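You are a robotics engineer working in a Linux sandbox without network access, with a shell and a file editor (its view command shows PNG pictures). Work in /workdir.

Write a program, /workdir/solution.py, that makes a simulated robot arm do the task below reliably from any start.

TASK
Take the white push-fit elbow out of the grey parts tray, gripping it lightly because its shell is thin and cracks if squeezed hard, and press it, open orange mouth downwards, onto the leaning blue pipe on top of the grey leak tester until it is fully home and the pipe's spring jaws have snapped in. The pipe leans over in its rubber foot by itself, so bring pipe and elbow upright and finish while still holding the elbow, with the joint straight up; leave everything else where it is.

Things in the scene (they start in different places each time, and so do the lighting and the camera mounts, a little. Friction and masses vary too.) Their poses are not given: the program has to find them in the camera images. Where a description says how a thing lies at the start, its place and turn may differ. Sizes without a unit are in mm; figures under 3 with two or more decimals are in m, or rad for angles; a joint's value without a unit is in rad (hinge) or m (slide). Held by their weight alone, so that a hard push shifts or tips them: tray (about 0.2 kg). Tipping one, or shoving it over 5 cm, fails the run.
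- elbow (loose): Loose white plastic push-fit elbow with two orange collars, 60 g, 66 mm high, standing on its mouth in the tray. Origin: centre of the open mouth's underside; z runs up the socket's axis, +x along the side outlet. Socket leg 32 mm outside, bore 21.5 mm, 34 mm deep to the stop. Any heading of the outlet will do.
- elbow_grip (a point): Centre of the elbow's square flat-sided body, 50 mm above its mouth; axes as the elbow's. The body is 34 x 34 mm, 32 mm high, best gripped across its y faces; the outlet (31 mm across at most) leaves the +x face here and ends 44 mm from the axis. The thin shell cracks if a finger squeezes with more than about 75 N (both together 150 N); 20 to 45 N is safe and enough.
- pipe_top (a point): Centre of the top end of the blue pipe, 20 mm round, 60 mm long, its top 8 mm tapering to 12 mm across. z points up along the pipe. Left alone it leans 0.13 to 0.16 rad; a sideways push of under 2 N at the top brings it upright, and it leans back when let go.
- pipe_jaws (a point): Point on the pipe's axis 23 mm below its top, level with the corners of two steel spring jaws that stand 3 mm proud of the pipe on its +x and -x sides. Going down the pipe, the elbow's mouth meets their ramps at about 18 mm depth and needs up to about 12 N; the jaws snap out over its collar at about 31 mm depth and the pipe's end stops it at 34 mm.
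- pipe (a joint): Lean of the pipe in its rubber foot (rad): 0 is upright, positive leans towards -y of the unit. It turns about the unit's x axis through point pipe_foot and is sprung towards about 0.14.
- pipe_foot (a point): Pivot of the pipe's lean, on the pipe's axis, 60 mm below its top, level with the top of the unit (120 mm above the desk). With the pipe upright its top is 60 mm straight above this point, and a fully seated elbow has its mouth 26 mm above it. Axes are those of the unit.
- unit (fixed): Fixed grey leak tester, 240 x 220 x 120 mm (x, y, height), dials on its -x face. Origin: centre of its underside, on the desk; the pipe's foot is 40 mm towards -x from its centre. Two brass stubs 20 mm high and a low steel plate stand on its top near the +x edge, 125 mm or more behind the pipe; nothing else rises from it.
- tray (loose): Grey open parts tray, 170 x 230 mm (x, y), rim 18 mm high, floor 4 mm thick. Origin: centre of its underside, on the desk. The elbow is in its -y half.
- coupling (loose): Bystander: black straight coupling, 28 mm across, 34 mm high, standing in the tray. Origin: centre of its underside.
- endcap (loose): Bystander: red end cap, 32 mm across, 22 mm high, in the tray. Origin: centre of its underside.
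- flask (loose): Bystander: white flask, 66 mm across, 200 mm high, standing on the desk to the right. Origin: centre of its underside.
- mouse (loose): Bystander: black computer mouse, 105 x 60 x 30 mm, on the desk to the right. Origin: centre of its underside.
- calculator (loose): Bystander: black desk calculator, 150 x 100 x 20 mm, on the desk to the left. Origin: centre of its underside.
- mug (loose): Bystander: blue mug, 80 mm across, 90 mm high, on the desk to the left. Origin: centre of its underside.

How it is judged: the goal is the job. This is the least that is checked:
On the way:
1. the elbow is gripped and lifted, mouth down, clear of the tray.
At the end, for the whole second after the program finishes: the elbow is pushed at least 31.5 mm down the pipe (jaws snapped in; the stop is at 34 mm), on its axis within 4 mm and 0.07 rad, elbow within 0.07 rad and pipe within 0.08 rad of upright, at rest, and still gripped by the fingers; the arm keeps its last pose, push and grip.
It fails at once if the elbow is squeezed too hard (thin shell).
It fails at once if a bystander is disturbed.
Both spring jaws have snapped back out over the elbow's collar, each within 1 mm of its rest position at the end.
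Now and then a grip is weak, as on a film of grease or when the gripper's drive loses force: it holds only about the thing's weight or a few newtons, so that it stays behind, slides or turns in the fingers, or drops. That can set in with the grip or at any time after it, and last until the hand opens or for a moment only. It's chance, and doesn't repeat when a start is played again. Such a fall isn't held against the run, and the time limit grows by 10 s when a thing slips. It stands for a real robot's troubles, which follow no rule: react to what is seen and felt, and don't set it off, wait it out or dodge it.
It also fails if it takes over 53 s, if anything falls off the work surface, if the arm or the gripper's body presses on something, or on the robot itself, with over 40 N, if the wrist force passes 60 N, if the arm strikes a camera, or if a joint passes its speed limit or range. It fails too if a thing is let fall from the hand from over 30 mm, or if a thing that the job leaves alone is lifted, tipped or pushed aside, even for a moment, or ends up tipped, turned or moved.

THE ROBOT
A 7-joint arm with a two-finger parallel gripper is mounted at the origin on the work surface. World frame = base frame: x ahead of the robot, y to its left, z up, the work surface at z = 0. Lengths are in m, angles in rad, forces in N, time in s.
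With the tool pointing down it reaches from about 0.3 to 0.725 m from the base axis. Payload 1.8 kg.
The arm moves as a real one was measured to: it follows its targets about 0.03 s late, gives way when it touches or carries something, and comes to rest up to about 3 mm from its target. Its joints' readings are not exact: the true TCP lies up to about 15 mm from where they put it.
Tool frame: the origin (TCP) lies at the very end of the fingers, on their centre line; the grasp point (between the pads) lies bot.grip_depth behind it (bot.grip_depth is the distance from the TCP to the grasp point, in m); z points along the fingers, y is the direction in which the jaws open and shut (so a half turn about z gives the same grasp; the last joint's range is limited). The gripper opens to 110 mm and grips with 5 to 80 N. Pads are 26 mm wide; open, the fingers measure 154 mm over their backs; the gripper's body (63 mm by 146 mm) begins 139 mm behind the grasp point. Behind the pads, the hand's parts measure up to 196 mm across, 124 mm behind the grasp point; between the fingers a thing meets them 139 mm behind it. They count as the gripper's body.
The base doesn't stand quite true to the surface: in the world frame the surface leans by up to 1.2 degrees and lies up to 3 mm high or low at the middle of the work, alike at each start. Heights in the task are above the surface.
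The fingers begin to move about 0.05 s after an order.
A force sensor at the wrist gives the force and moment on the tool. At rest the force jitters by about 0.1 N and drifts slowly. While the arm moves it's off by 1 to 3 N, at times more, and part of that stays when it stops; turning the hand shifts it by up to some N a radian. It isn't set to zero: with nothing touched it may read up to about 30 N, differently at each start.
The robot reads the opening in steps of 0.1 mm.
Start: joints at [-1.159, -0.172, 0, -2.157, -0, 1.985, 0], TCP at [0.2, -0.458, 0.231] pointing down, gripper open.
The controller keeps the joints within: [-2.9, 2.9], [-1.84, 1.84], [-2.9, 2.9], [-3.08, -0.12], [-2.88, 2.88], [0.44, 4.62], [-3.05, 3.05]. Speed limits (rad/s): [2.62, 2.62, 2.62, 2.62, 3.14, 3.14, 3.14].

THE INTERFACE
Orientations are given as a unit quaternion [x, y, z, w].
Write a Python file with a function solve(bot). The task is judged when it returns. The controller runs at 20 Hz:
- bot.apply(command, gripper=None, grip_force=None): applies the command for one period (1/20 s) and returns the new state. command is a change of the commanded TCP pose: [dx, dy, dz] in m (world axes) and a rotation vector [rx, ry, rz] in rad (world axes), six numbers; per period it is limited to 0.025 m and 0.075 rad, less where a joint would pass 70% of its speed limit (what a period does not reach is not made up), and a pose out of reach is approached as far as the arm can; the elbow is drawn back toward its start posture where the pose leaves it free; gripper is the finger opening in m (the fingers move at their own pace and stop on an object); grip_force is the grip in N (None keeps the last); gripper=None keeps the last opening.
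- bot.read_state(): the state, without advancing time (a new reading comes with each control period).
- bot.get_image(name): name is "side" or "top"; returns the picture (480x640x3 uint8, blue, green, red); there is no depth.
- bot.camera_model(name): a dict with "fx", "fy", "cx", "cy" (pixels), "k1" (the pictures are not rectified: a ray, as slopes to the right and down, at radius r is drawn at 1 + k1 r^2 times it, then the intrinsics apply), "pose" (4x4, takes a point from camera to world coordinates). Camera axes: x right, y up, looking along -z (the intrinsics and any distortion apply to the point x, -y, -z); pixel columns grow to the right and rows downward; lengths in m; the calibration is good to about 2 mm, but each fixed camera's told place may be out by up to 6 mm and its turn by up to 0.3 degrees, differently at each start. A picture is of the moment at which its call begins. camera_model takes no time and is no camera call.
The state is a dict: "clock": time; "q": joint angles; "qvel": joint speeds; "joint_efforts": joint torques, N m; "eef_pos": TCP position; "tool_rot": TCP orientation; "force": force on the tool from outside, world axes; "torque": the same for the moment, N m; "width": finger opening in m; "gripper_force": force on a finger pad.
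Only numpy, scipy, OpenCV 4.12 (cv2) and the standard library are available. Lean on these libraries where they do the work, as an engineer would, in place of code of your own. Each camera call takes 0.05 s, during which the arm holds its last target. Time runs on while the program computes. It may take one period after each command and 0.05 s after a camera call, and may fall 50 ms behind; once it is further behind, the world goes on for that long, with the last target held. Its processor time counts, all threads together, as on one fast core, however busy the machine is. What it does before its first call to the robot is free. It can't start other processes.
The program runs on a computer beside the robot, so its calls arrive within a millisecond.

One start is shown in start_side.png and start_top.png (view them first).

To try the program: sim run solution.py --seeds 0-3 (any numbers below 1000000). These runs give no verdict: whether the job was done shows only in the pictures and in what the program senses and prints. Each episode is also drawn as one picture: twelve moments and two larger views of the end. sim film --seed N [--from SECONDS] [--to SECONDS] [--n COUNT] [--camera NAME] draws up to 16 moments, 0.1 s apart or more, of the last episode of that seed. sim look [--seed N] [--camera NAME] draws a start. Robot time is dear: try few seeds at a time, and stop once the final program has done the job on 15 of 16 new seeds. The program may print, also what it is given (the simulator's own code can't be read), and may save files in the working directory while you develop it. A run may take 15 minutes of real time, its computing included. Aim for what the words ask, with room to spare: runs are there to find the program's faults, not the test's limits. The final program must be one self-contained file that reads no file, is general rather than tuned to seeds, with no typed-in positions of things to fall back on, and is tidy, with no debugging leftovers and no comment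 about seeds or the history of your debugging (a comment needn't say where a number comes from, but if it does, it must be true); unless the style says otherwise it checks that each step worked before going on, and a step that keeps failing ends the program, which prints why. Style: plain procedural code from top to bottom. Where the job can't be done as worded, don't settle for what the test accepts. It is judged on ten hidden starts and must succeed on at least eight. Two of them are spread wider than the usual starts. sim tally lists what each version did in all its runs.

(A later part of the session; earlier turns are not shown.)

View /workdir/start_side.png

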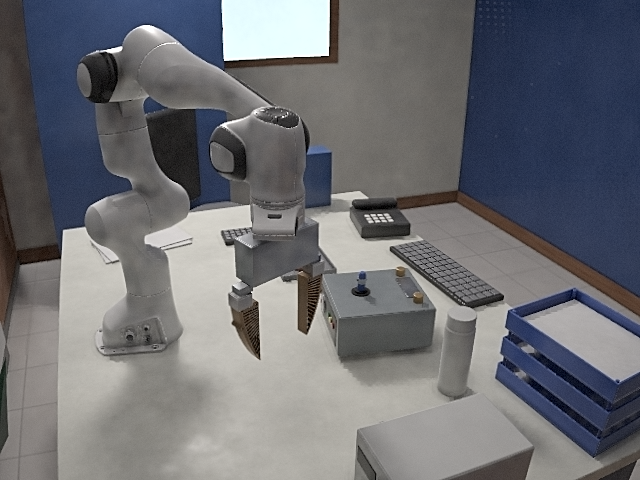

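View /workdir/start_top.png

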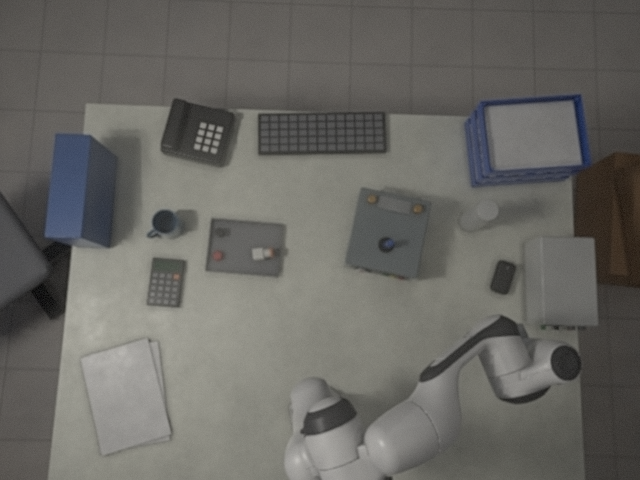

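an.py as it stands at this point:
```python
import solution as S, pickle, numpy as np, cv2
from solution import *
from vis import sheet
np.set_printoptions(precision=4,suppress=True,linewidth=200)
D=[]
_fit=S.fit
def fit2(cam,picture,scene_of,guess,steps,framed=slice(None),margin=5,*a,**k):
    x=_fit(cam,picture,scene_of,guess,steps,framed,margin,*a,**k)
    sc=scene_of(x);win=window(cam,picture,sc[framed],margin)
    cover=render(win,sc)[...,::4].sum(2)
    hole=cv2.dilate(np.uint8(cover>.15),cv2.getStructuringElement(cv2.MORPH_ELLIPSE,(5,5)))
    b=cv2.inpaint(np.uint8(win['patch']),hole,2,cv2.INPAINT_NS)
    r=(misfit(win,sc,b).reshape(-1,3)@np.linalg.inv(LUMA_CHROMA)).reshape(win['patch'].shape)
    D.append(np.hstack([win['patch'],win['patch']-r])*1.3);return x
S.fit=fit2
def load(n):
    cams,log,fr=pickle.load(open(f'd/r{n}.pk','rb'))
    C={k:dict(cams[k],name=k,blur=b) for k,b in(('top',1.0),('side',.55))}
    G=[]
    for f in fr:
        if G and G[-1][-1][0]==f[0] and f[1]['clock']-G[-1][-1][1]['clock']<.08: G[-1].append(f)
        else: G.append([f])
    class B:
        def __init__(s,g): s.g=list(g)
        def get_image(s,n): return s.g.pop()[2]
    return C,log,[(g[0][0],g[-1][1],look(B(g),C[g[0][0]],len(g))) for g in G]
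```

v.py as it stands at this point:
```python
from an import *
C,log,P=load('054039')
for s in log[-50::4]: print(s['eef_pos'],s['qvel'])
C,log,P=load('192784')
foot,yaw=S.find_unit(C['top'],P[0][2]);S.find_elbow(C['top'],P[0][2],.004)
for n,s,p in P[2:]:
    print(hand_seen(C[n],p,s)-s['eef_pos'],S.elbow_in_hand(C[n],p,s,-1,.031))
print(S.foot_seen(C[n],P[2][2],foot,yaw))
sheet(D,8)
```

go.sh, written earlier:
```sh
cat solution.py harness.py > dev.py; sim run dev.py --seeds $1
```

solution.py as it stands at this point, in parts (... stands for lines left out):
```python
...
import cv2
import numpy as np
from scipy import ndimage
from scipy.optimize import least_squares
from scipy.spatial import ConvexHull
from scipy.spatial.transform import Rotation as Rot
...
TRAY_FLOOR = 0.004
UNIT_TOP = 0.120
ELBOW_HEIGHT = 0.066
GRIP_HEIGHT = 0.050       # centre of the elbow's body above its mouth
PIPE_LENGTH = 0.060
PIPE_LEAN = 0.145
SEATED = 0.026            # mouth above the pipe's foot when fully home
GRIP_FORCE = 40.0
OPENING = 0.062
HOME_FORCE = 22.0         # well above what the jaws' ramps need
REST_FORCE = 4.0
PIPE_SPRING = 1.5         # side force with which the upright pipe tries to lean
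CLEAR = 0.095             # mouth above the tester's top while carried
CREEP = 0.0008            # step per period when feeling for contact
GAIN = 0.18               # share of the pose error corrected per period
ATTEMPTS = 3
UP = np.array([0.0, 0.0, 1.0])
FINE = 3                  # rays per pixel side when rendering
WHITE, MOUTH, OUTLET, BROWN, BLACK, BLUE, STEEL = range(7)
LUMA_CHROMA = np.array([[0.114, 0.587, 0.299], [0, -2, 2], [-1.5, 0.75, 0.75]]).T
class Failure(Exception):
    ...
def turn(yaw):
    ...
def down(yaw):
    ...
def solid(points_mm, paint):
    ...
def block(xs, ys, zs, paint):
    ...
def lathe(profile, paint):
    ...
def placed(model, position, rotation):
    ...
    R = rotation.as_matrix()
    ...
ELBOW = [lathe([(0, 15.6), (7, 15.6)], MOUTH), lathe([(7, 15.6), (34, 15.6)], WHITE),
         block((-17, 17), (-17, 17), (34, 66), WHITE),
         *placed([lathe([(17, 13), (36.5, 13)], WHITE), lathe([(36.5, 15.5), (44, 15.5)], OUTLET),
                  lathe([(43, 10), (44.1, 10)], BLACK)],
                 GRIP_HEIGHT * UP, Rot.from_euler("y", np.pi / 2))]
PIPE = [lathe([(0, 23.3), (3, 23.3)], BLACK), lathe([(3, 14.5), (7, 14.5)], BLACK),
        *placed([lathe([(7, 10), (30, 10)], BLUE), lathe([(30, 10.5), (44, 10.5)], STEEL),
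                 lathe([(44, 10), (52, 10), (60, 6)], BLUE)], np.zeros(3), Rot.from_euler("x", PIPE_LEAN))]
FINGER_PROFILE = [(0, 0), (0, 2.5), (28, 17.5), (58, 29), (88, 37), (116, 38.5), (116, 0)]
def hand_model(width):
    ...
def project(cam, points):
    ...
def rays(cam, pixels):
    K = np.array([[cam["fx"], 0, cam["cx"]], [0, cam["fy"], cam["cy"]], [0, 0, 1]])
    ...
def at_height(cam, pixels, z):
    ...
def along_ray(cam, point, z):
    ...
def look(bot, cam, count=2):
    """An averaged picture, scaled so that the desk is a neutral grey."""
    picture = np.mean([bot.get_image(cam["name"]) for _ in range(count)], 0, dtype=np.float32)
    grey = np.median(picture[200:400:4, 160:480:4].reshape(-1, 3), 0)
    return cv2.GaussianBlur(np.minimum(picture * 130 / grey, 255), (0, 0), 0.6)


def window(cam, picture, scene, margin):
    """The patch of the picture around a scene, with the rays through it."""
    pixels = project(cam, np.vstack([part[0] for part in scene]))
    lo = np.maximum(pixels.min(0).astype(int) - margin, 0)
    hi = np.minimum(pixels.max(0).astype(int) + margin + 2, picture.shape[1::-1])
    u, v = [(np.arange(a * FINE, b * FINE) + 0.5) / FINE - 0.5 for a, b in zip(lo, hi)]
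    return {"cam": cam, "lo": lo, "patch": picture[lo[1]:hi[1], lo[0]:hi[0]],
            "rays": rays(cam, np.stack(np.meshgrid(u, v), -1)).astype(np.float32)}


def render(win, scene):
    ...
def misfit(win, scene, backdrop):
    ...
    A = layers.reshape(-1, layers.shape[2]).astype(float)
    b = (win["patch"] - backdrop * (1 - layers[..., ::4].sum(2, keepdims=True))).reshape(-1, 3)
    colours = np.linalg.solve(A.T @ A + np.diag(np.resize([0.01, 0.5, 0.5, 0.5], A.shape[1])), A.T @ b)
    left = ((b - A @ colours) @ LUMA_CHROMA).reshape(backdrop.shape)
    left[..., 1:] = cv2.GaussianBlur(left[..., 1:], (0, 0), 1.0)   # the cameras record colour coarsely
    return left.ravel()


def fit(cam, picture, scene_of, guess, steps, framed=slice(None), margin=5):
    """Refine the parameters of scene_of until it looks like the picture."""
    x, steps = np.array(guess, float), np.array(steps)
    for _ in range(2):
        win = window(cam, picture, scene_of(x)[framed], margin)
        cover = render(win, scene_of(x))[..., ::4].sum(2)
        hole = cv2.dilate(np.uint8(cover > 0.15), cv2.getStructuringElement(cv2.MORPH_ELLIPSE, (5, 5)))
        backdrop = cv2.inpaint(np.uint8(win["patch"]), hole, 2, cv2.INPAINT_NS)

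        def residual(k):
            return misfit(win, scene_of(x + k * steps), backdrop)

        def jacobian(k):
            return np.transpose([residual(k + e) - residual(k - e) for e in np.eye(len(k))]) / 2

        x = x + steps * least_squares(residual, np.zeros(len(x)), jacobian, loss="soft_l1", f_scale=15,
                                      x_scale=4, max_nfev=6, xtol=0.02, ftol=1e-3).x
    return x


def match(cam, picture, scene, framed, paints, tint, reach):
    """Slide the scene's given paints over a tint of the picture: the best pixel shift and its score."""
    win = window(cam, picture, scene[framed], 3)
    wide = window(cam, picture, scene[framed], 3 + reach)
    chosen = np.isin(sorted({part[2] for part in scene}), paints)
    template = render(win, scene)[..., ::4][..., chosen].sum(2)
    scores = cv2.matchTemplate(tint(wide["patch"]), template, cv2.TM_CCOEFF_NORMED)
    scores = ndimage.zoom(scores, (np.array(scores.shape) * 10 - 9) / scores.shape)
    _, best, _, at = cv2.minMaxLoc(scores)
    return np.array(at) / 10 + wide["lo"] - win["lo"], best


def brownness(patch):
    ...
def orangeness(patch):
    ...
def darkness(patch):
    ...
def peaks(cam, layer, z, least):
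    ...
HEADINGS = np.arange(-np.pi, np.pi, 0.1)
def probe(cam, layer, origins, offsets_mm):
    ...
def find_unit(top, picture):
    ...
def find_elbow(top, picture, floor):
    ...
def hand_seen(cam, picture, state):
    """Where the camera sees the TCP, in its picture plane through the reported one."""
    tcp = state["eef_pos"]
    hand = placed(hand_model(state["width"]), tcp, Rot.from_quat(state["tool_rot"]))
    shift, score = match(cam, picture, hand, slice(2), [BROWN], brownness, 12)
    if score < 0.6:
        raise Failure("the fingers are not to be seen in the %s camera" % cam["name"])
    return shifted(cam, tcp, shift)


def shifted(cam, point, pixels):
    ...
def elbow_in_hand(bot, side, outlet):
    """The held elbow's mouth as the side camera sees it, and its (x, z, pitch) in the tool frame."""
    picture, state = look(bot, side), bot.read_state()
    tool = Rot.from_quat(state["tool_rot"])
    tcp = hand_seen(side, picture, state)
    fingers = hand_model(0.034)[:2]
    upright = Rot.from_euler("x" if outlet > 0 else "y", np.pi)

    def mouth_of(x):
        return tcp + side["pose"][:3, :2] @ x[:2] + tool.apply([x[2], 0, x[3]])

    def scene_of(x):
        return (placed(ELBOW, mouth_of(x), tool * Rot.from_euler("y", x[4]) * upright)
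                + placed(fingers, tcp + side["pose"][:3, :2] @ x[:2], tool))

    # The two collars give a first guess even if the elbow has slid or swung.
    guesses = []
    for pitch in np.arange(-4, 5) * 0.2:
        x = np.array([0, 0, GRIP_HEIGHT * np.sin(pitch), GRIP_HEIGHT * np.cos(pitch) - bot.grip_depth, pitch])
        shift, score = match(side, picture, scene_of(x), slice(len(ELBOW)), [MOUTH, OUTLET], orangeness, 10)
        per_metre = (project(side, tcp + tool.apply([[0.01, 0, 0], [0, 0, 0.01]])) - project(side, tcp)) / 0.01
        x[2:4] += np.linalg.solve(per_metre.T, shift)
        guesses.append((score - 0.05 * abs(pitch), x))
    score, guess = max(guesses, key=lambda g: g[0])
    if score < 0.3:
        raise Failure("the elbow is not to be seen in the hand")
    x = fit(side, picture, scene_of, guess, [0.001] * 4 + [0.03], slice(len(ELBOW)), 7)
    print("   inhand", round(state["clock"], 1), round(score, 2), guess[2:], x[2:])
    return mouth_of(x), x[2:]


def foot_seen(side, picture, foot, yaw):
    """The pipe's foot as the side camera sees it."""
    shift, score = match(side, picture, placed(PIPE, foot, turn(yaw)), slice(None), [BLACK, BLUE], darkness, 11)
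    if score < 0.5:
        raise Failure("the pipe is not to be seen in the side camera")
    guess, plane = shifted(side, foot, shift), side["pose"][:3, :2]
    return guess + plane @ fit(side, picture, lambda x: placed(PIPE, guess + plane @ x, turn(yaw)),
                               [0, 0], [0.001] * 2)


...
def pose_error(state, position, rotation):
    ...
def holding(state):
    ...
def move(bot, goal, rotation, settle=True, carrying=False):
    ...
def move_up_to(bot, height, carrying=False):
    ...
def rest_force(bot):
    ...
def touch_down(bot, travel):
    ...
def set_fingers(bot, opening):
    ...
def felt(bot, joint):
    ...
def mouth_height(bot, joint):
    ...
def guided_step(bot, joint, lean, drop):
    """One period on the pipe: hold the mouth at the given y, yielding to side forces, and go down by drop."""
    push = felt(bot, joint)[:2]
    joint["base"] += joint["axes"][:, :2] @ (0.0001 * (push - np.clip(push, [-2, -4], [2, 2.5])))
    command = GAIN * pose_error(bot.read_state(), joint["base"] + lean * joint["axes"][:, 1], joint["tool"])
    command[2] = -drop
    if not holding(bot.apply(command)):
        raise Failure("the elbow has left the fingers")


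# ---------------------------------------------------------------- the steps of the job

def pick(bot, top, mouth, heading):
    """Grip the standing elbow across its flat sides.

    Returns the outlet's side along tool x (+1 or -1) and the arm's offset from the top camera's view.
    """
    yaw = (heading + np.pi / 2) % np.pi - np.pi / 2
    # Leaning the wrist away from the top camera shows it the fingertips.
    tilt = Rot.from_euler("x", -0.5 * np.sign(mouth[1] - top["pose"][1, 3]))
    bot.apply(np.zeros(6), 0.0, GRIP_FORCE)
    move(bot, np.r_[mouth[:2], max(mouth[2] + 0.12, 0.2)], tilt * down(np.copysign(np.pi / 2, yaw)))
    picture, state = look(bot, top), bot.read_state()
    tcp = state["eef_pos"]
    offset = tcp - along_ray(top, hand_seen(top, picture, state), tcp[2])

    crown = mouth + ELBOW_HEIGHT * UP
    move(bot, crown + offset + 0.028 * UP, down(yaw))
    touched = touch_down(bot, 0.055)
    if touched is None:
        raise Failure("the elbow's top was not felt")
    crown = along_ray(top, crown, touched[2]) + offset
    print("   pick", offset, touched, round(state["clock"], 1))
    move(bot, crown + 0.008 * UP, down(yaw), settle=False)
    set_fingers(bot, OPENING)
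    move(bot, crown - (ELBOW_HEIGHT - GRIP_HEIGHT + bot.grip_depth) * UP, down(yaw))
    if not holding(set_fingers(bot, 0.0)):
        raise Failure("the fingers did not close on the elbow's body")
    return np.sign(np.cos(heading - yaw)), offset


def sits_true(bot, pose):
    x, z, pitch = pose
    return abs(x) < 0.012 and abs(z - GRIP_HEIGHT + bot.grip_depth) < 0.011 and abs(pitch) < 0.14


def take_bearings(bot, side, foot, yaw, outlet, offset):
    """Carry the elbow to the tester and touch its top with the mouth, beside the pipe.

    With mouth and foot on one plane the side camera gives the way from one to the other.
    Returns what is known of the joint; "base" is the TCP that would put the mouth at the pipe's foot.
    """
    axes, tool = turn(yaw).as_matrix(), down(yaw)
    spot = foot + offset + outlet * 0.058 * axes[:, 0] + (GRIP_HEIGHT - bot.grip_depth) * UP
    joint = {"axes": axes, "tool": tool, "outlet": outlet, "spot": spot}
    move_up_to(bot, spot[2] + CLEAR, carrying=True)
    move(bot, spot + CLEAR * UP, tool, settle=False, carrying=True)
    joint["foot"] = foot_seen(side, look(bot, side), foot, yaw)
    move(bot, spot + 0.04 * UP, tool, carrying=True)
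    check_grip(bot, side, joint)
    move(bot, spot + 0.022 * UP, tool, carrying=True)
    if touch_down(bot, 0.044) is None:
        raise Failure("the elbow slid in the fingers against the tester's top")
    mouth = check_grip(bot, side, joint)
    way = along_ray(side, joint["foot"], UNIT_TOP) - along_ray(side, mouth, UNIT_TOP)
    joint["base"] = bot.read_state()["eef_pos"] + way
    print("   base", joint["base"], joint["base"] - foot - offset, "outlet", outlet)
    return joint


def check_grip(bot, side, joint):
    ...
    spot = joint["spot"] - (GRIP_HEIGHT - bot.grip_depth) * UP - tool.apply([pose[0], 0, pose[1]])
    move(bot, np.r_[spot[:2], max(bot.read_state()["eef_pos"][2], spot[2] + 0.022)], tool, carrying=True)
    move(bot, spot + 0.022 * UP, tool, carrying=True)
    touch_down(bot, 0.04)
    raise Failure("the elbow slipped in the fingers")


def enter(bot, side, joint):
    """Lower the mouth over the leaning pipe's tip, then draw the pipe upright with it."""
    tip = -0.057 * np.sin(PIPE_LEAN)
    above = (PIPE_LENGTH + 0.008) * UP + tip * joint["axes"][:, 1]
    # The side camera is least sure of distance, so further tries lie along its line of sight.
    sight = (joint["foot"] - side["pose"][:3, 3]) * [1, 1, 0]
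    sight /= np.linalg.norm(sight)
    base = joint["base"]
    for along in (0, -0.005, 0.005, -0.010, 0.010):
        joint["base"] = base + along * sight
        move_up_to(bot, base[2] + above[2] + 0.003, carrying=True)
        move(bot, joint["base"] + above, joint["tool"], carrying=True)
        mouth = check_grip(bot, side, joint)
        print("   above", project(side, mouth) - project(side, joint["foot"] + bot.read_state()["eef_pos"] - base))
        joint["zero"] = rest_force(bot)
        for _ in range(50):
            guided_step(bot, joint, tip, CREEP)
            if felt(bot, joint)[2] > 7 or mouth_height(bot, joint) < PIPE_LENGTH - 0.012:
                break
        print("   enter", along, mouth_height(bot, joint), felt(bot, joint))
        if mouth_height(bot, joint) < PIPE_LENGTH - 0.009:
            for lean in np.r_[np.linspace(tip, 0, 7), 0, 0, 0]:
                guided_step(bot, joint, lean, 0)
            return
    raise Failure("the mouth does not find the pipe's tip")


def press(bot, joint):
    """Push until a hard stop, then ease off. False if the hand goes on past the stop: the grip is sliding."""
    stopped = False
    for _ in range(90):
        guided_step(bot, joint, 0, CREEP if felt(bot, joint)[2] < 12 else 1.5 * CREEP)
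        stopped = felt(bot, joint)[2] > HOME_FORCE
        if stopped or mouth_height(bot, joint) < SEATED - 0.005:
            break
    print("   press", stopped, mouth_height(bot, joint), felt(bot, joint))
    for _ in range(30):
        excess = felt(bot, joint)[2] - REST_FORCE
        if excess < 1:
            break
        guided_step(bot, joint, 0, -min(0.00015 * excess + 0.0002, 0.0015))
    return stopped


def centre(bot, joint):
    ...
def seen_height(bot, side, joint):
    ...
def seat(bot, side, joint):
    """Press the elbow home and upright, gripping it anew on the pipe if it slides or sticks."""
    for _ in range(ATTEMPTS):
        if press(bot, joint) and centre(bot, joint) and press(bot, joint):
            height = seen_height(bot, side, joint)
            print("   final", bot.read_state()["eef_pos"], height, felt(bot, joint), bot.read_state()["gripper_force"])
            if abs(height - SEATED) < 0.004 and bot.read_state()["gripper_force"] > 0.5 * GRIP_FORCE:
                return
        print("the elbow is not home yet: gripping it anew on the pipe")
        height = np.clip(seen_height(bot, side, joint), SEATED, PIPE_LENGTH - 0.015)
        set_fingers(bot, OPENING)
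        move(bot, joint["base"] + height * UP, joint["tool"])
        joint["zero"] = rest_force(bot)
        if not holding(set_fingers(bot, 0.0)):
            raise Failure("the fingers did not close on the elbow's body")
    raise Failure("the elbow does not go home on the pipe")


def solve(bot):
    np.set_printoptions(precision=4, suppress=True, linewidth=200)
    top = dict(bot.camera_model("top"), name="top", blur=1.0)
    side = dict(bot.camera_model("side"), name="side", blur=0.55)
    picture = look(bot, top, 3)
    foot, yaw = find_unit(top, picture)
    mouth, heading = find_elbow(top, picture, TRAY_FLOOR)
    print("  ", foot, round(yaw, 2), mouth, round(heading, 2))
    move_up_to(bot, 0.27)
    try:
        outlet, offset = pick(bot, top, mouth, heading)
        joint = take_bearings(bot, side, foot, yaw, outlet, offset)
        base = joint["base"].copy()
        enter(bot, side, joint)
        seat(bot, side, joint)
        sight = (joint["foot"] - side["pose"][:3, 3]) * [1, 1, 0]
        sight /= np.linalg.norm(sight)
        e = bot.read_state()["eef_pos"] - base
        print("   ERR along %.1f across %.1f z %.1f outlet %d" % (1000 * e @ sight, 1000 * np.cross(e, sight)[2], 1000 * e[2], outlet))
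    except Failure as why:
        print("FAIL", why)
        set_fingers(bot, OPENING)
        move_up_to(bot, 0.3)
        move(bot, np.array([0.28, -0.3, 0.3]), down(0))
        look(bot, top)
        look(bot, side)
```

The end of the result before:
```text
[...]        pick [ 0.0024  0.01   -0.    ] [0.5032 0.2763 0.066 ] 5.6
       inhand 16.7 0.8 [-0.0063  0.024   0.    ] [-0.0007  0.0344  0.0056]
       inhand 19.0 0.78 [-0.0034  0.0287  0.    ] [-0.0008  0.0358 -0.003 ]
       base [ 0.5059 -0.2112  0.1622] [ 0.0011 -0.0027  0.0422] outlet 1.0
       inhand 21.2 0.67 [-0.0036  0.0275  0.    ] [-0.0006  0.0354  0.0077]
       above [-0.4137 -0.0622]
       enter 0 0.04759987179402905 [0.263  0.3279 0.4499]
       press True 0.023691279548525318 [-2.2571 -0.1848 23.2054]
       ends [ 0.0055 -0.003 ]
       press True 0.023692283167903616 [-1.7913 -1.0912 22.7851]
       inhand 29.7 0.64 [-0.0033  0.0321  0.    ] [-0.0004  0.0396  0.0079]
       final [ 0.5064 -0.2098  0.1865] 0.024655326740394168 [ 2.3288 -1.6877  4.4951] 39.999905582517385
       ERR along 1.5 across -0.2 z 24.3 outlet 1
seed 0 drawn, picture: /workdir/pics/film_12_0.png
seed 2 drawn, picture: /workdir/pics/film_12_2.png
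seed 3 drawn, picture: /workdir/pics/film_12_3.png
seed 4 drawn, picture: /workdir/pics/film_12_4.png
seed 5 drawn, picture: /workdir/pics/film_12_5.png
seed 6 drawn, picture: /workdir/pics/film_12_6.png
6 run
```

```bash
cd /workdir; cat >> an.py <<'E'
class FB:
    grip_depth=.0189
    def __init__(s,st): s.st=st
    def read_state(s): return s.st
def inhand(C,s,p,outlet):
    S.look=lambda *a:p
    return S.elbow_in_hand(FB(s),C['side'],outlet)
E
cat > v.py <<'E'
from an import *
for name,o in(('503422',1),('321028',-1),('107640',-1),('361926',1)):
    C,log,P=load(name)
    foot,yaw=S.find_unit(C['top'],P[0][2]);D.pop()
    f=S.foot_seen(C['side'],P[2][2],foot,yaw)
    for n,s,p in P[3:7]:
        if n=='top':break
        m,_=inhand(C,s,p,o);print(project(C[n],m)-project(C[n],s['eef_pos']+[0,0,-.031]),s['q'][:3])
    if name=='107640':
        for s in log[::6]:print(round(s['clock'],1),s['width'],round(s['gripper_force'],1),s['eef_pos'])
sheet(D,5)
E
python3 v.py
```

View /workdir/z0.png

View /workdir/pics/film_12_4.png

```text
   inhand 14.4 0.43 [0.0006 0.028  0.    ] [ 0.0045  0.0358 -0.0035]
[2.6718 4.3828] [0.185  0.0417 0.2006]
   inhand 17.0 0.38 [-0.0003  0.0307  0.    ] [ 0.0056  0.0379 -0.0128]
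[2.7733 4.8764] [0.2937 0.0732 0.0914]
   inhand 18.9 0.47 [0.0064 0.0331 0.    ] [0.0078 0.0371 0.034 ]
[3.9667 4.3122] [ 0.3542 -0.1627  0.068 ]
   inhand 27.2 0.55 [0.0052 0.0323 0.    ] [0.0064 0.0344 0.0016]
[3.4824 4.0512] [ 0.438  -0.1292  0.0067]
   inhand 14.0 0.47 [-0.0151  0.0256 -0.2   ] [-0.0049  0.0327 -0.0531]
[-2.0815  1.0347] [ 0.2208 -0.2606  0.2573]
   inhand 16.7 0.65 [-0.0032  0.0281  0.    ] [-0.0036  0.0314 -0.0373]
[-1.9005  0.9637] [ 0.3739 -0.211   0.1149]
   inhand 18.6 0.49 [-0.0042  0.0303  0.    ] [-0.0028  0.0319 -0.0219]
[-1.3074  1.1306] [ 0.3912 -0.1528  0.0405]
   inhand 26.9 0.54 [-0.0035  0.0271  0.    ] [-0.0022  0.0324 -0.0045]
[-1.0481  0.833 ] [ 0.4489 -0.1133  0.0044]
   inhand 14.2 0.63 [-0.0115  0.0222 -0.2   ] [-0.0134  0.0296 -0.2397]
[-7.6764  2.9346] [-0.2166 -0.0989 -0.1136]
0.5 0.110448 0.0 [ 0.1999 -0.4578  0.2304]
0.8 0.110448 0.0 [ 0.2    -0.458   0.2694]
1.1 0.084591 0.0 [ 0.1998 -0.4571  0.2646]
1.4 0.001053 0.0 [ 0.212  -0.4367  0.2671]
1.7 0.000468 0.0 [ 0.2412 -0.3991  0.2615]
2.0 0.000468 0.0 [ 0.2838 -0.3413  0.253 ]
2.3 0.000468 0.0 [ 0.3365 -0.2694  0.2441]
2.6 0.000468 0.0 [ 0.3936 -0.1904  0.2337]
2.9 0.000468 0.0 [ 0.4536 -0.114   0.2229]
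3.2 0.000468 0.0 [ 0.5043 -0.0415  0.2145]
3.5 0.000468 0.0 [0.5495 0.0138 0.2061]
3.8 0.000468 0.0 [0.5763 0.0528 0.2033]
4.1 0.000468 0.0 [0.59   0.0676 0.2006]
4.4 0.000468 0.0 [0.5903 0.0693 0.2012]
4.8 0.000468 0.0 [0.5902 0.0707 0.1995]
5.1 0.000468 0.0 [0.5925 0.0727 0.1711]
5.4 0.000468 0.0 [0.5955 0.075  0.1248]
5.7 0.000468 0.0 [0.5995 0.0785 0.0988]
6.0 0.000468 0.0 [0.5995 0.0809 0.0994]
6.3 0.000468 0.0 [0.5995 0.0805 0.0981]
6.6 0.000468 0.0 [0.5996 0.0793 0.0981]
6.9 0.000468 0.0 [0.599  0.0788 0.0943]
7.2 0.000468 0.0 [0.5996 0.0794 0.0894]
7.5 0.000468 0.0 [0.5996 0.0792 0.0847]
7.8 0.000468 0.0 [0.5996 0.079  0.0799]
8.1 0.000468 2.9 [0.6    0.0792 0.0778]
8.4 0.009594 0.0 [0.5981 0.0794 0.0858]
8.7 0.061776 0.0 [0.5967 0.0791 0.0844]
9.0 0.062009999999999996 0.0 [0.5962 0.0794 0.0675]
9.3 0.062009999999999996 0.0 [0.6002 0.0798 0.0427]
9.6 0.062009999999999996 0.0 [0.5969 0.0784 0.0426]
9.9 0.062009999999999996 0.0 [0.5987 0.0794 0.043 ]
10.2 0.032057999999999996 40.0 [0.5987 0.0793 0.0437]
10.5 0.032057999999999996 40.0 [0.5994 0.0792 0.1057]
10.8 0.032057999999999996 40.0 [0.599  0.0791 0.191 ]
11.1 0.032057999999999996 40.0 [0.5976 0.0792 0.2421]
11.4 0.032057999999999996 40.0 [0.5994 0.0794 0.2432]
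11.7 0.032057999999999996 40.0 [0.5874 0.0529 0.2434]
12.0 0.032057999999999996 40.0 [ 0.5511 -0.0239  0.2449]
12.3 0.032057999999999996 40.0 [ 0.5114 -0.1115  0.2459]
12.6 0.032057999999999996 40.0 [ 0.4892 -0.1611  0.2454]
12.9 0.032057999999999996 40.0 [ 0.4877 -0.1641  0.2458]
13.4 0.032057999999999996 40.0 [ 0.4843 -0.1674  0.2274]
13.7 0.032057999999999996 40.0 [ 0.4878 -0.1681  0.19  ]
14.0 0.032057999999999996 40.0 [ 0.4846 -0.1675  0.1923]
14.6 0.032057999999999996 40.0 [ 0.4988 -0.1714  0.1943]
14.9 0.032057999999999996 40.0 [ 0.4859 -0.1679  0.1884]
15.2 0.032057999999999996 40.0 [ 0.4885 -0.1688  0.1906]
15.5 0.032057999999999996 40.0 [ 0.4918 -0.1702  0.1896]
15.8 0.032057999999999996 40.0 [ 0.4903 -0.1696  0.1761]
16.1 0.032057999999999996 40.0 [ 0.493  -0.1704  0.1766]
16.4 0.032057999999999996 40.0 [ 0.4911 -0.1696  0.1745]
16.7 0.032057999999999996 40.0 [ 0.4909 -0.1697  0.1722]
17.0 0.032057999999999996 40.0 [ 0.491  -0.1697  0.1672]
17.3 0.032057999999999996 40.0 [ 0.4911 -0.1697  0.1623]
17.6 0.041184 0.0 [ 0.4915 -0.1699  0.1613]
17.9 0.062009999999999996 0.0 [ 0.4914 -0.1698  0.1583]
18.2 0.062009999999999996 0.0 [ 0.4934 -0.1706  0.1924]
18.5 0.062009999999999996 0.0 [ 0.491  -0.1697  0.2698]
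18.8 0.062009999999999996 0.0 [ 0.4892 -0.17    0.2971]
19.1 0.062009999999999996 0.0 [ 0.4427 -0.2004  0.2987]
19.4 0.062009999999999996 0.0 [ 0.3628 -0.2495  0.2967]
19.7 0.062009999999999996 0.0 [ 0.2967 -0.2888  0.3006]
20.0 0.062009999999999996 0.0 [ 0.2828 -0.2989  0.3   ]
20.3 0.062009999999999996 0.0 [ 0.28   -0.3002  0.3002]
   inhand 16.7 0.8 [-0.0063  0.024   0.    ] [-0.0007  0.0344  0.0056]
[-0.5587  1.7444] [-0.8013  0.18    0.4671]
   inhand 19.0 0.78 [-0.0034  0.0287  0.    ] [-0.0008  0.0358 -0.003 ]
[-0.6121  1.9087] [-0.5786  0.1906  0.2285]
   inhand 21.2 0.67 [-0.0036  0.0275  0.    ] [-0.0006  0.0354  0.0077]
[-0.8367  1.8561] [-0.5136 -0.0182  0.1029]
   inhand 29.7 0.64 [-0.0033  0.0321  0.    ] [-0.0004  0.0396  0.0079]
[-0.7542  2.07  ] [-0.4017  0.0041  0.0088]
```

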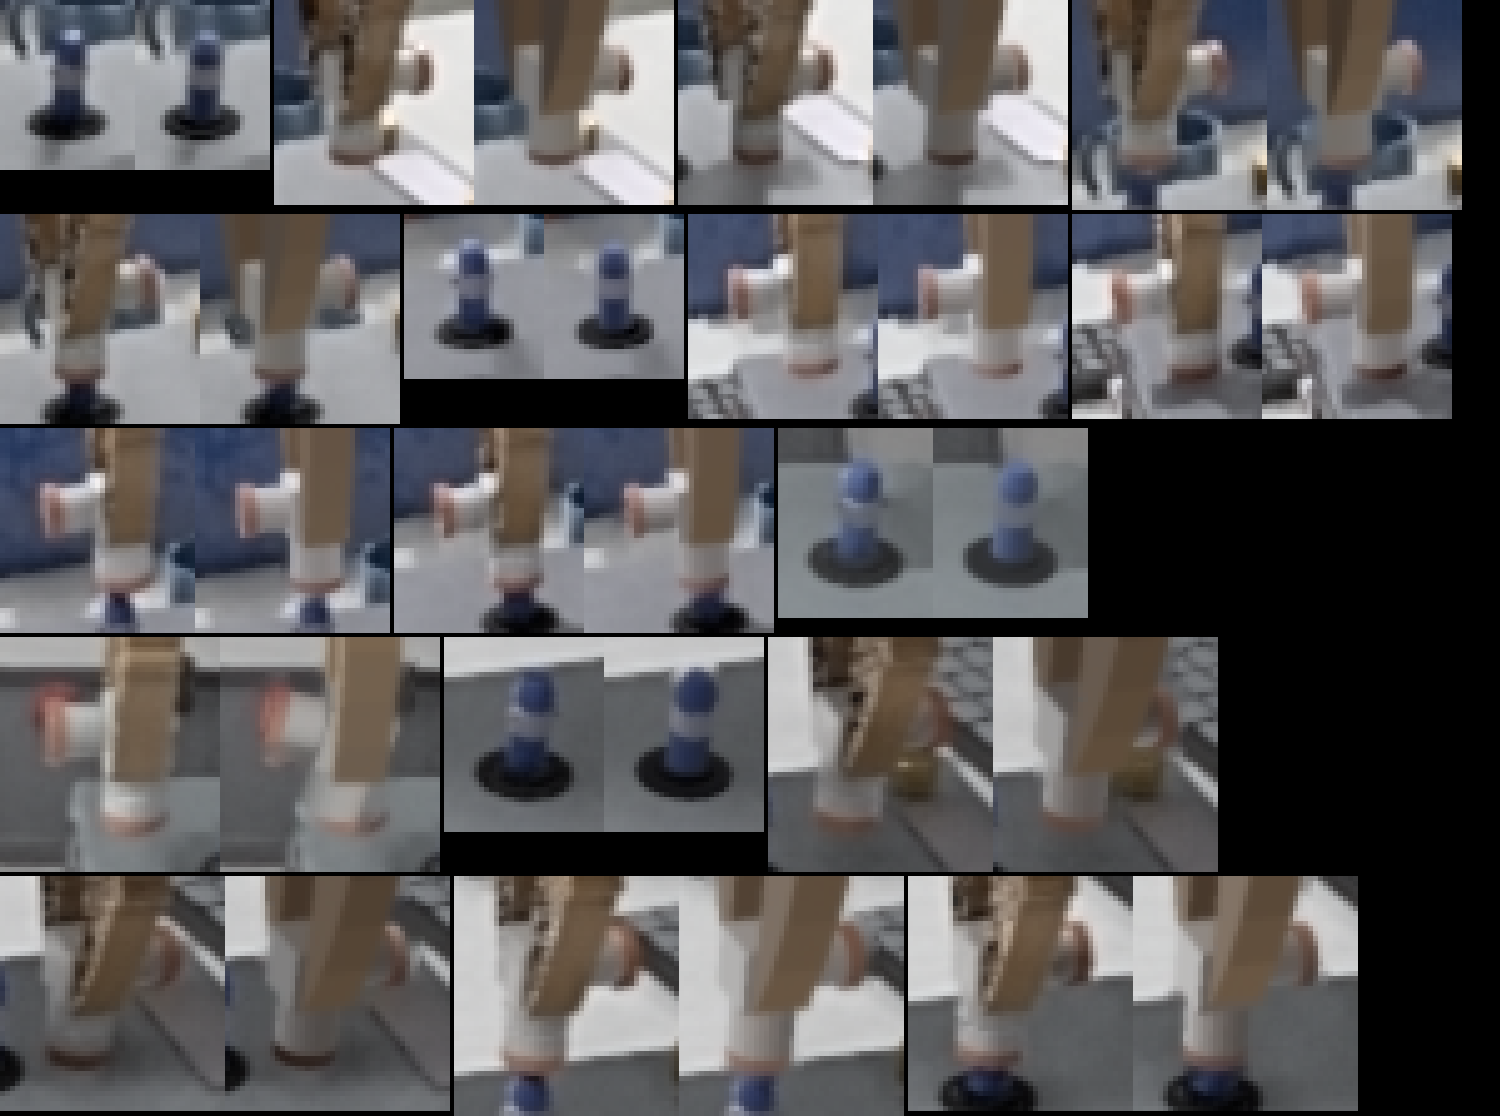

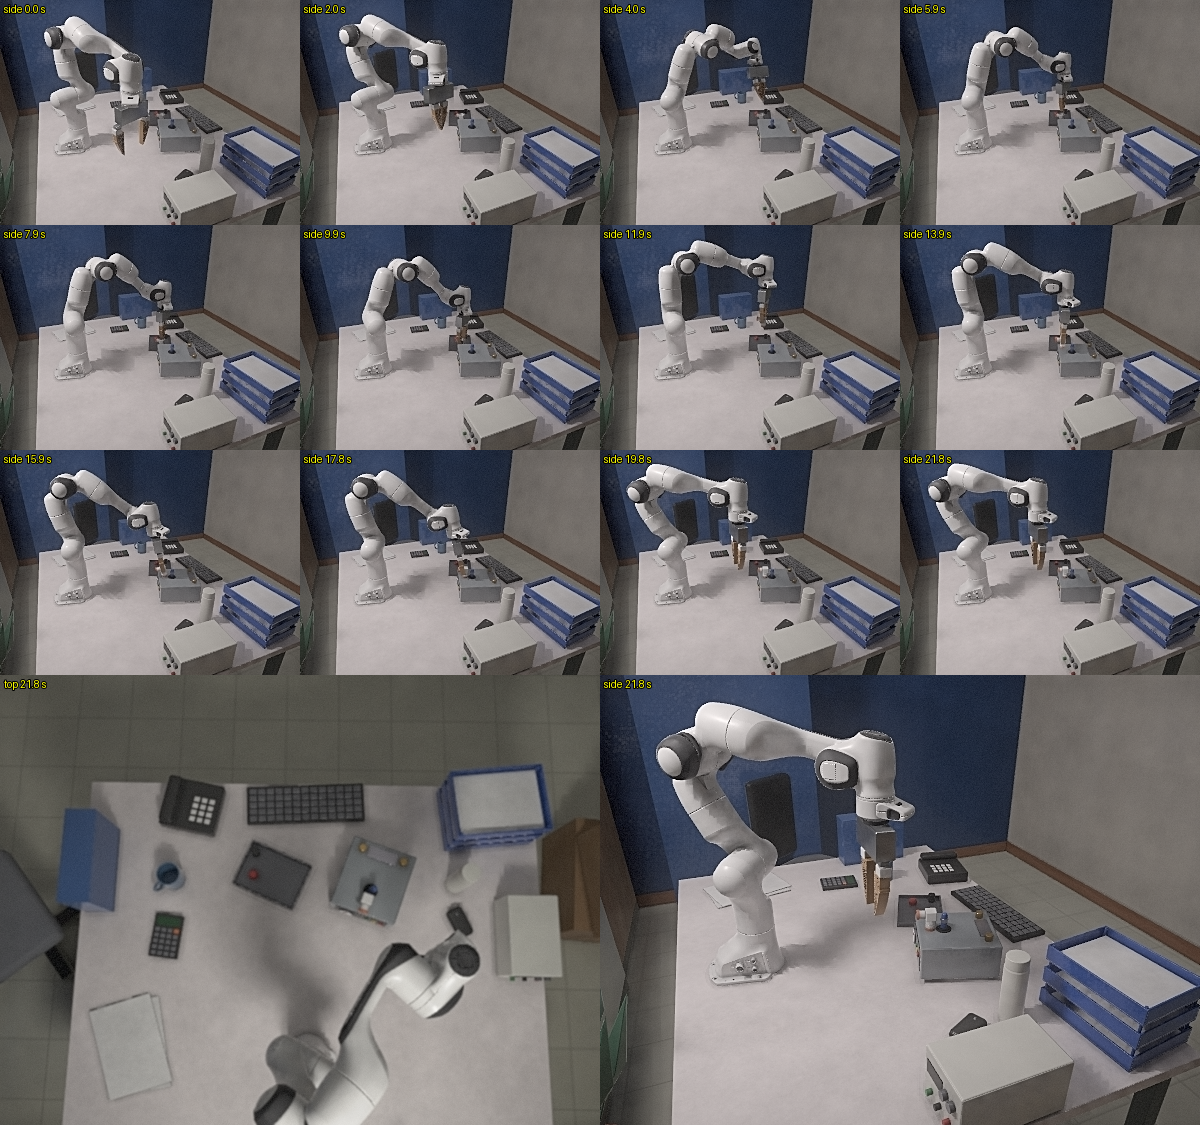

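```bash
cd /workdir; python3 - <<'E'
s=open('solution.py').read()
def R(a,b,n=1):
    global s
    assert a in s,a
    s=s.replace(a,b)
R('''def fit(cam, picture, scene_of, guess, steps, framed=slice(None), margin=5):
    """Refine the parameters of scene_of until it looks like the picture."""
''','''def backdrop_of(win, scene, empty):
    """What lies behind the scene: the empty picture, if any, blended into the patch's own surroundings."""
    cover = render(win, scene)[..., ::4].sum(2)
    hole = cv2.dilate(np.uint8(cover > 0.15), cv2.getStructuringElement(cv2.MORPH_ELLIPSE, (5, 5)))
    known = 128 if empty is None else empty[win["area"]]
    change = np.uint8(np.clip(win["patch"] - known + 128.5, 0, 255))
    return cv2.inpaint(change, hole, 2, cv2.INPAINT_NS).astype(np.float32) + known - 128


def fit(cam, picture, scene_of, guess, steps, framed=slice(None), margin=5, empty=None):
    """Refine the parameters of scene_of until it looks like the picture around its framed parts."""
''')
R('''        cover = render(win, scene_of(x))[..., ::4].sum(2)
        hole = cv2.dilate(np.uint8(cover > 0.15), cv2.getStructuringElement(cv2.MORPH_ELLIPSE, (5, 5)))
        backdrop = cv2.inpaint(np.uint8(win["patch"]), hole, 2, cv2.INPAINT_NS)
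''','''        backdrop = backdrop_of(win, scene_of(x), empty)
''')
R('''    return {"cam": cam, "lo": lo, "patch": picture[lo[1]:hi[1], lo[0]:hi[0]],
''','''    area = np.s_[lo[1]:hi[1], lo[0]:hi[0]]
    return {"cam": cam, "lo": lo, "area": area, "patch": picture[area],
''')
a=s.index("def match(");b=s.index("def peaks")
s=s[:a]+'''def match(cam, layer, scene, framed, paints, reach):
    """Slide the scene's given paints over a picture layer: the best pixel shift and its score."""
    win = window(cam, layer, scene[framed], 3)
    lo = np.maximum(win["lo"] - reach, 0)
    hi = win["lo"] + win["patch"].shape[::-1] + reach
    chosen = np.isin(sorted({part[2] for part in scene}), paints)
    template = render(win, scene)[..., ::4][..., chosen].sum(2)
    scores = cv2.matchTemplate(np.float32(layer[lo[1]:hi[1], lo[0]:hi[0]]), template, cv2.TM_CCOEFF_NORMED)
    scores = ndimage.zoom(scores, (np.array(scores.shape) * 5 - 4) / scores.shape)
    _, best, _, at = cv2.minMaxLoc(scores)
    return np.array(at) / 5 + lo - win["lo"], best


def orangeness(picture):
    return np.clip(picture[..., 2] - 2 * picture[..., 1] + picture[..., 0], 0, 20)


'''+s[b:]
R("match(cam, picture, hand, slice(2), [BROWN], brownness, 12)","match(cam, np.clip(picture[..., 2] - picture[..., 0], 0, 25), hand, slice(2), [BROWN], 12)")
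R('''    shift, score = match(side, picture, placed(PIPE, foot, turn(yaw)), slice(None), [BLACK, BLUE], darkness, 11)
''','''    pipe = placed(PIPE, foot, turn(yaw))
    casing = np.median(window(side, picture, pipe[:1], 11)["patch"][..., 2])
    shift, score = match(side, -np.minimum(picture[..., 2], casing), pipe, slice(None), [BLACK, BLUE], 11)
''')
R('''    guesses = []
''','''    collars = np.maximum(orangeness(picture) - cv2.dilate(orangeness(side["empty"]), None), 0)
    guesses = []
''')
R("match(side, picture, scene_of(x), slice(len(ELBOW)), [MOUTH, OUTLET], orangeness, 10)","match(side, collars, scene_of(x), slice(len(ELBOW)), [MOUTH, OUTLET], 10)")
R("score - 0.05 * abs(pitch)","score - 0.2 * abs(pitch)")
R("if score < 0.3:","if score < 0.2:")
R("slice(len(ELBOW)), 7)","slice(len(ELBOW)), 7, side[\"empty\"])")
R('''def window(''','''def glance(bot, side):
    """Add a view to the side camera's picture of the scene without the hand, the median of all views."""
    side["views"].append(look(bot, side, 1))


def window(''')
R('''    push = felt(bot, joint)[:2]
    joint["base"] += joint["axes"][:, :2] @ (0.0001 * (push - np.clip(push, [-2, -4], [2, 2.5])))
''','''    push = felt(bot, joint)
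    free = 2 + 0.2 * max(push[2], 0)      # friction under the downward push is no sign of misalignment
    excess = push[:2] - np.clip(push[:2], [-free, -free - PIPE_SPRING], free)
    joint["base"] += joint["axes"][:, :2] @ (0.0001 * excess)
''')
R("def pick(bot, top, mouth","def pick(bot, top, side, mouth")
R('''    crown = mouth + ELBOW_HEIGHT * UP
''','''    glance(bot, side)

    crown = mouth + ELBOW_HEIGHT * UP
''')
R('''tcp[2])

    glance''','''tcp[2])
    glance''')
R('''    if not holding(set_fingers(bot, 0.0)):
        raise Failure("the fingers did not close on the elbow's body")
    return np''','''    glance(bot, side)
    if not holding(set_fingers(bot, 0.0)):
        raise Failure("the fingers did not close on the elbow's body")
    return np''')
a=s.index("def sits_true");b=s.index("def enter(")
s=s[:a]+'''def checked_mouth(bot, side, joint):
    """The mouth in the side camera, provided that the elbow still sits in the hand as it was gripped."""
    mouth, (x, z, pitch) = elbow_in_hand(bot, side, joint["outlet"])
    if abs(x) > 0.014 or abs(z - GRIP_HEIGHT + bot.grip_depth) > 0.013 or abs(pitch) > 0.14:
        raise Failure("the elbow slipped in the fingers")
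    return mouth


def take_bearings(bot, side, joint, foot, yaw):
    """Carry the elbow to the tester and touch its top with the mouth, beside the pipe.

    With mouth and foot on one plane the side camera gives the way from one to the other,
    and so the joint's "base": the TCP that would put the mouth at the pipe's foot.
    """
    tool, spot = joint["tool"], joint["spot"] + (GRIP_HEIGHT - bot.grip_depth) * UP
    move_up_to(bot, spot[2] + CLEAR, carrying=True)
    move(bot, spot + CLEAR * UP, tool, settle=False, carrying=True)
    picture = look(bot, side)
    side["empty"] = np.median(side["views"] + [picture], 0)
    joint["foot"] = foot_seen(side, picture, foot, yaw)
    move(bot, spot + 0.026 * UP, tool, carrying=True)
    checked_mouth(bot, side, joint)
    if touch_down(bot, 0.048) is None:
        set_fingers(bot, OPENING)
        raise Failure("the elbow slid in the fingers against the tester's top")
    mouth = checked_mouth(bot, side, joint)
    way = along_ray(side, joint["foot"], UNIT_TOP) - along_ray(side, mouth, UNIT_TOP)
    joint["base"] = bot.read_state()["eef_pos"] + way


def set_down(bot, side, joint):
    """Stand the held elbow upright on the tester beside the pipe, however it sits in the fingers."""
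    try:
        _, (x, z, pitch) = elbow_in_hand(bot, side, joint["outlet"])
    except Failure:
        x, z, pitch = 0, GRIP_HEIGHT - bot.grip_depth, 0
    tool = joint["tool"] * Rot.from_euler("y", -pitch)
    above = joint["spot"] - tool.apply([x, 0, z]) + 0.022 * UP
    move(bot, np.r_[above[:2], max(bot.read_state()["eef_pos"][2], above[2])], tool, settle=False)
    move(bot, above, tool)
    touch_down(bot, 0.04)
    set_fingers(bot, OPENING)


def look_again(bot, top, foot, yaw):
    """Take the arm out of the top camera's view and find where the elbow stands now."""
    move_up_to(bot, 0.27)
    way = np.sign(bot.read_state()["eef_pos"][1])
    move(bot, np.array([0.24, 0.4 * way, 0.28]), down(0), settle=False)
    picture = look(bot, top, 3)
    mouth, heading = find_elbow(top, picture, TRAY_FLOOR)
    crown = along_ray(top, mouth + ELBOW_HEIGHT * UP, UNIT_TOP + ELBOW_HEIGHT)
    x, y, _ = turn(-yaw).apply(crown - foot)
    if -0.085 < x < 0.165 and abs(y) < 0.115:
        return find_elbow(top, picture, UNIT_TOP)
    return mouth, heading


'''+s[b:]
R('''    base = joint["base"]
    for along''','''    across = np.cross(UP, sight)
    base = joint["base"]
    for along''')
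R('''        mouth = check_grip(bot, side, joint)
        print("   above", project(side, mouth) - project(side, joint["foot"] + bot.read_state()["eef_pos"] - base))
''','''        astray = checked_mouth(bot, side, joint) - joint["foot"] - (bot.read_state()["eef_pos"] - base)
        joint["base"] -= (astray @ across) * across
        print("   above", astray @ across)
        joint.setdefault("dbg", joint["base"].copy())
''')
R("SEATED - 0.005","SEATED - 0.007")
a=s.index("def solve(")
s=s[:a]+'''def start_on_pipe(bot, top, side):
    """Find things, pick the elbow and get its mouth onto the pipe, starting over after a mishap."""
    picture = look(bot, top, 3)
    foot, yaw = find_unit(top, picture)
    mouth, heading = find_elbow(top, picture, TRAY_FLOOR)
    print("  ", foot, round(yaw, 2), mouth, round(heading, 2))
    glance(bot, side)
    move_up_to(bot, 0.26)
    for attempt in range(ATTEMPTS):
        if attempt:
            mouth, heading = look_again(bot, top, foot, yaw)
            glance(bot, side)
        joint = None
        try:
            outlet, offset = pick(bot, top, side, mouth, heading)
            axes = turn(yaw).as_matrix()
            # On the outlet's side of the pipe the outlet points away from it.
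            joint = {"axes": axes, "tool": down(yaw), "outlet": outlet,
                     "spot": foot + offset + outlet * 0.058 * axes[:, 0]}
            take_bearings(bot, side, joint, foot, yaw)
            enter(bot, side, joint)
            return joint
        except Failure as why:
            print("Attempt %d: %s" % (attempt + 1, why), round(bot.read_state()["clock"], 1))
            if joint and holding(bot.read_state()):
                set_down(bot, side, joint)
            else:
                set_fingers(bot, OPENING)
    raise Failure("the elbow could not be brought onto the pipe")


def solve(bot):
    np.set_printoptions(precision=4, suppress=True, linewidth=200)
    top = dict(bot.camera_model("top"), name="top", blur=1.0)
    side = dict(bot.camera_model("side"), name="side", blur=0.55, views=[])
    try:
        joint = start_on_pipe(bot, top, side)
        seat(bot, side, joint)
        sight = (joint["foot"] - side["pose"][:3, 3]) * [1, 1, 0]
        sight /= np.linalg.norm(sight)
        e = bot.read_state()["eef_pos"] - joint["dbg"]
        print("   ERR along %.1f across %.1f z %.1f outlet %d" % (1000 * e @ sight, 1000 * np.cross(e, sight)[2], 1000 * e[2], joint["outlet"]))
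        print("Done: the elbow is home on the pipe and held upright.")
    except Failure as why:
        print("Stopped:", why)
'''
open('solution.py','w').write(s)

s=open('an.py').read()
a=s.index("def fit2");b=s.index("    r=(misfit")
s=s[:a]+'''def fit2(cam,picture,scene_of,guess,steps,framed=slice(None),margin=5,empty=None):
    x=_fit(cam,picture,scene_of,guess,steps,framed,margin,empty)
    sc=scene_of(x);win=window(cam,picture,sc[framed],margin)
    b=backdrop_of(win,sc,empty)
'''+s[b:]
open('an.py','w').write(s)
E
sh go.sh 4,7,8,9,10,11 | grep -v drawn
```

```text
seed 4: ran (27.52 s, 1.23 s of it while the program computed)
  peaks (forces smoothed over 0.04 s; joint_speed as a share of its limit): {'wrist_N': 23.44, 'joint_speed': 0.54}
  printed:
    LOG d/r107640.pk
       [ 0.531 -0.196  0.12 ] -0.34 [0.5898 0.0705 0.004 ] 2.29
       pick [0.0094 0.0088 0.    ] [0.5996 0.0791 0.0778] 4.6
       inhand 14.3 0.78 [-0.0001  0.0277  0.    ] [ 0.0001  0.0318 -0.0127]
       inhand 16.0 0.85 [0.0004 0.0271 0.    ] [-0.0003  0.031  -0.0188]
       inhand 18.0 0.82 [0.0002 0.0262 0.    ] [-0.0002  0.032  -0.0232]
       above -0.0006669388714700338
       enter 0 0.04725886668414525 [-1.7855  0.0633  0.5491]
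       press True 0.02633791835910823 [-5.743  -2.1377 23.7797]
       ends [ 0.0026 -0.0057]
       press True 0.026288878517211983 [-5.3149 -1.3247 23.9945]
       inhand 26.1 0.79 [0.0004 0.0289 0.    ] [ 0.0002  0.031  -0.0121]
       final [ 0.5399 -0.1907  0.1864] 0.025225411532634356 [-1.2624 -0.9255  4.5543] 39.98889926585889
       ERR along -1.5 across -0.6 z 27.1 outlet -1
    Done: the elbow is home on the pipe and held upright.
seed 7: ran (26.17 s, 1.32 s of it while the program computed)
  peaks (forces smoothed over 0.04 s; joint_speed as a share of its limit): {'wrist_N': 5.92, 'joint_speed': 0.86}
  printed:
    LOG d/r907171.pk
       [0.4763 0.2492 0.12  ] -0.22 [ 0.6741 -0.2154  0.004 ] -1.13
       pick [ 0.0084 -0.0017 -0.    ] [ 0.683  -0.2172  0.0829] 3.8
       inhand 13.5 0.78 [-0.0068  0.0251  0.    ] [-0.0054  0.033   0.0299]
       inhand 15.5 0.81 [-0.0087  0.0269  0.    ] [-0.0063  0.0344 -0.0014]
       inhand 17.6 0.36 [0.0316 0.0054 0.    ] [0.0423 0.0156 0.5448]
    Attempt 1: the elbow slipped in the fingers 17.9
       inhand 18.0 0.36 [0.0316 0.0054 0.    ] [0.0369 0.0182 0.4102]
    Stopped: no standing elbow is to be seen
seed 8: ran (28.89 s, 1.29 s of it while the program computed)
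  peaks (forces smoothed over 0.04 s; joint_speed as a share of its limit): {'wrist_N': 22.58, 'joint_speed': 0.75}
  printed:
    LOG d/r557766.pk
       [ 0.4862 -0.1921  0.12  ] 0.23 [0.5493 0.1558 0.004 ] 2.21
       pick [ 0.0019  0.0132 -0.    ] [0.5518 0.1689 0.0762] 5.6
       inhand 15.6 0.9 [0.003  0.0305 0.    ] [ 0.0024  0.0327 -0.0135]
       inhand 17.5 0.88 [0.003  0.0293 0.    ] [ 0.0012  0.0333 -0.0224]
       inhand 19.5 0.76 [0.0049 0.0299 0.    ] [ 0.0015  0.0365 -0.0187]
       above -0.000987861319793284
       enter 0 0.04727643482813118 [-1.6513 -0.6113  0.3863]
       press True 0.025932506003544464 [-5.4047 -2.1673 23.4172]
       ends [ 0.0012 -0.0068]
       press True 0.025866183535305426 [-3.9163 -0.8231 23.3286]
       inhand 27.3 0.76 [0.0037 0.029  0.    ] [ 0.0017  0.0334 -0.0158]
       final [ 0.4884 -0.1869  0.1852] 0.024447614197717668 [ 0.4477 -1.3671  4.5349] 39.694069000020136
       ERR along -2.5 across 0.6 z 26.5 outlet -1
    Done: the elbow is home on the pipe and held upright.
seed 9: ran (28.24 s, 1.09 s of it while the program computed)
  peaks (forces smoothed over 0.04 s; joint_speed as a share of its limit): {'wrist_N': 22.14, 'joint_speed': 0.49}
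  printed:
    LOG d/r337465.pk
       [0.5223 0.2385 0.12  ] 0.22 [ 0.6277 -0.2144  0.004 ] 0.75
       pick [ 0.0017 -0.0053 -0.    ] [ 0.6292 -0.221   0.0817] 4.4
       inhand 14.5 0.75 [-0.0015  0.0301  0.    ] [ 0.0007  0.0336 -0.0647]
       inhand 16.2 0.67 [-0.0016  0.0287  0.    ] [0.004  0.0347 0.0354]
       inhand 18.2 0.85 [0.005  0.0296 0.    ] [0.0038 0.0318 0.0027]
       above 0.00010168053282279577
       enter 0 0.04754576710860542 [0.4088 0.4446 0.1453]
       press True 0.02344324759521388 [-3.6451 -0.5218 22.5577]
       ends [ 0.0057 -0.0029]
       press True 0.023419028309940942 [-4.0304 -1.8835 23.4516]
       inhand 26.8 0.84 [0.0021 0.0283 0.    ] [ 0.002   0.0311 -0.0361]
       final [0.5097 0.2429 0.1821] 0.02664427612883037 [-0.1103 -1.2945  4.1974] 39.931599611477395
       ERR along 1.4 across -0.8 z 24.1 outlet 1
    Done: the elbow is home on the pipe and held upright.
seed 10: ran (28.55 s, 1.15 s of it while the program computed)
  peaks (forces smoothed over 0.04 s; joint_speed as a share of its limit): {'wrist_N': 21.63, 'joint_speed': 0.31}
  printed:
    LOG d/r570948.pk
       [ 0.5363 -0.2148  0.12  ] -0.28 [0.6136 0.1503 0.004 ] 0.6
       pick [0.0039 0.0094 0.    ] [0.6173 0.1599 0.0776] 4.7
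       inhand 15.0 0.84 [-0.0007  0.0345  0.    ] [-0.0024  0.0374 -0.0406]
       inhand 16.5 0.81 [-0.0018  0.0333  0.    ] [-0.0025  0.038  -0.0421]
       inhand 18.7 0.7 [-0.0015  0.0305  0.    ] [-0.0023  0.0373 -0.0342]
       above -0.00021219329951518252
       enter 0 0.0472989343077746 [0.2887 0.317  0.4617]
       press True 0.023547832154778542 [-4.4681 -0.8013 22.0392]
       ends [ 0.004  -0.0043]
       press True 0.02350147313862777 [-4.537  -0.9483 22.5342]
       inhand 27.0 0.75 [-0.0106  0.0284 -0.2   ] [-0.0035  0.0363 -0.0638]
       final [ 0.543  -0.2114  0.1895] 0.025762036823099216 [-0.748  -0.9122  4.328 ] 39.99996298670567
       ERR along 0.1 across -0.0 z 24.3 outlet 1
    Done: the elbow is home on the pipe and held upright.
seed 11: stopped at 16.92 s: the force at the wrist passed 60 N (16.92 s, 0.65 s of it while the program computed)
  peaks (forces smoothed over 0.04 s; joint_speed as a share of its limit): {'wrist_N': 60.27, 'joint_speed': 0.71}
  printed:
    LOG d/r288053.pk
       [ 0.4646 -0.1953  0.12  ] -0.37 [0.4934 0.208  0.004 ] 1.74
       pick [ 0.0112  0.0082 -0.    ] [0.505  0.2161 0.0672] 5.4
       inhand 15.6 0.8 [0.0029 0.0027 0.    ] [ 0.002  -0.0011 -0.033 ]
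    Attempt 1: the elbow slipped in the fingers 15.8
       inhand 15.9 0.78 [0.0029 0.0027 0.    ] [ 0.0024 -0.0015 -0.0237]
6 run
```

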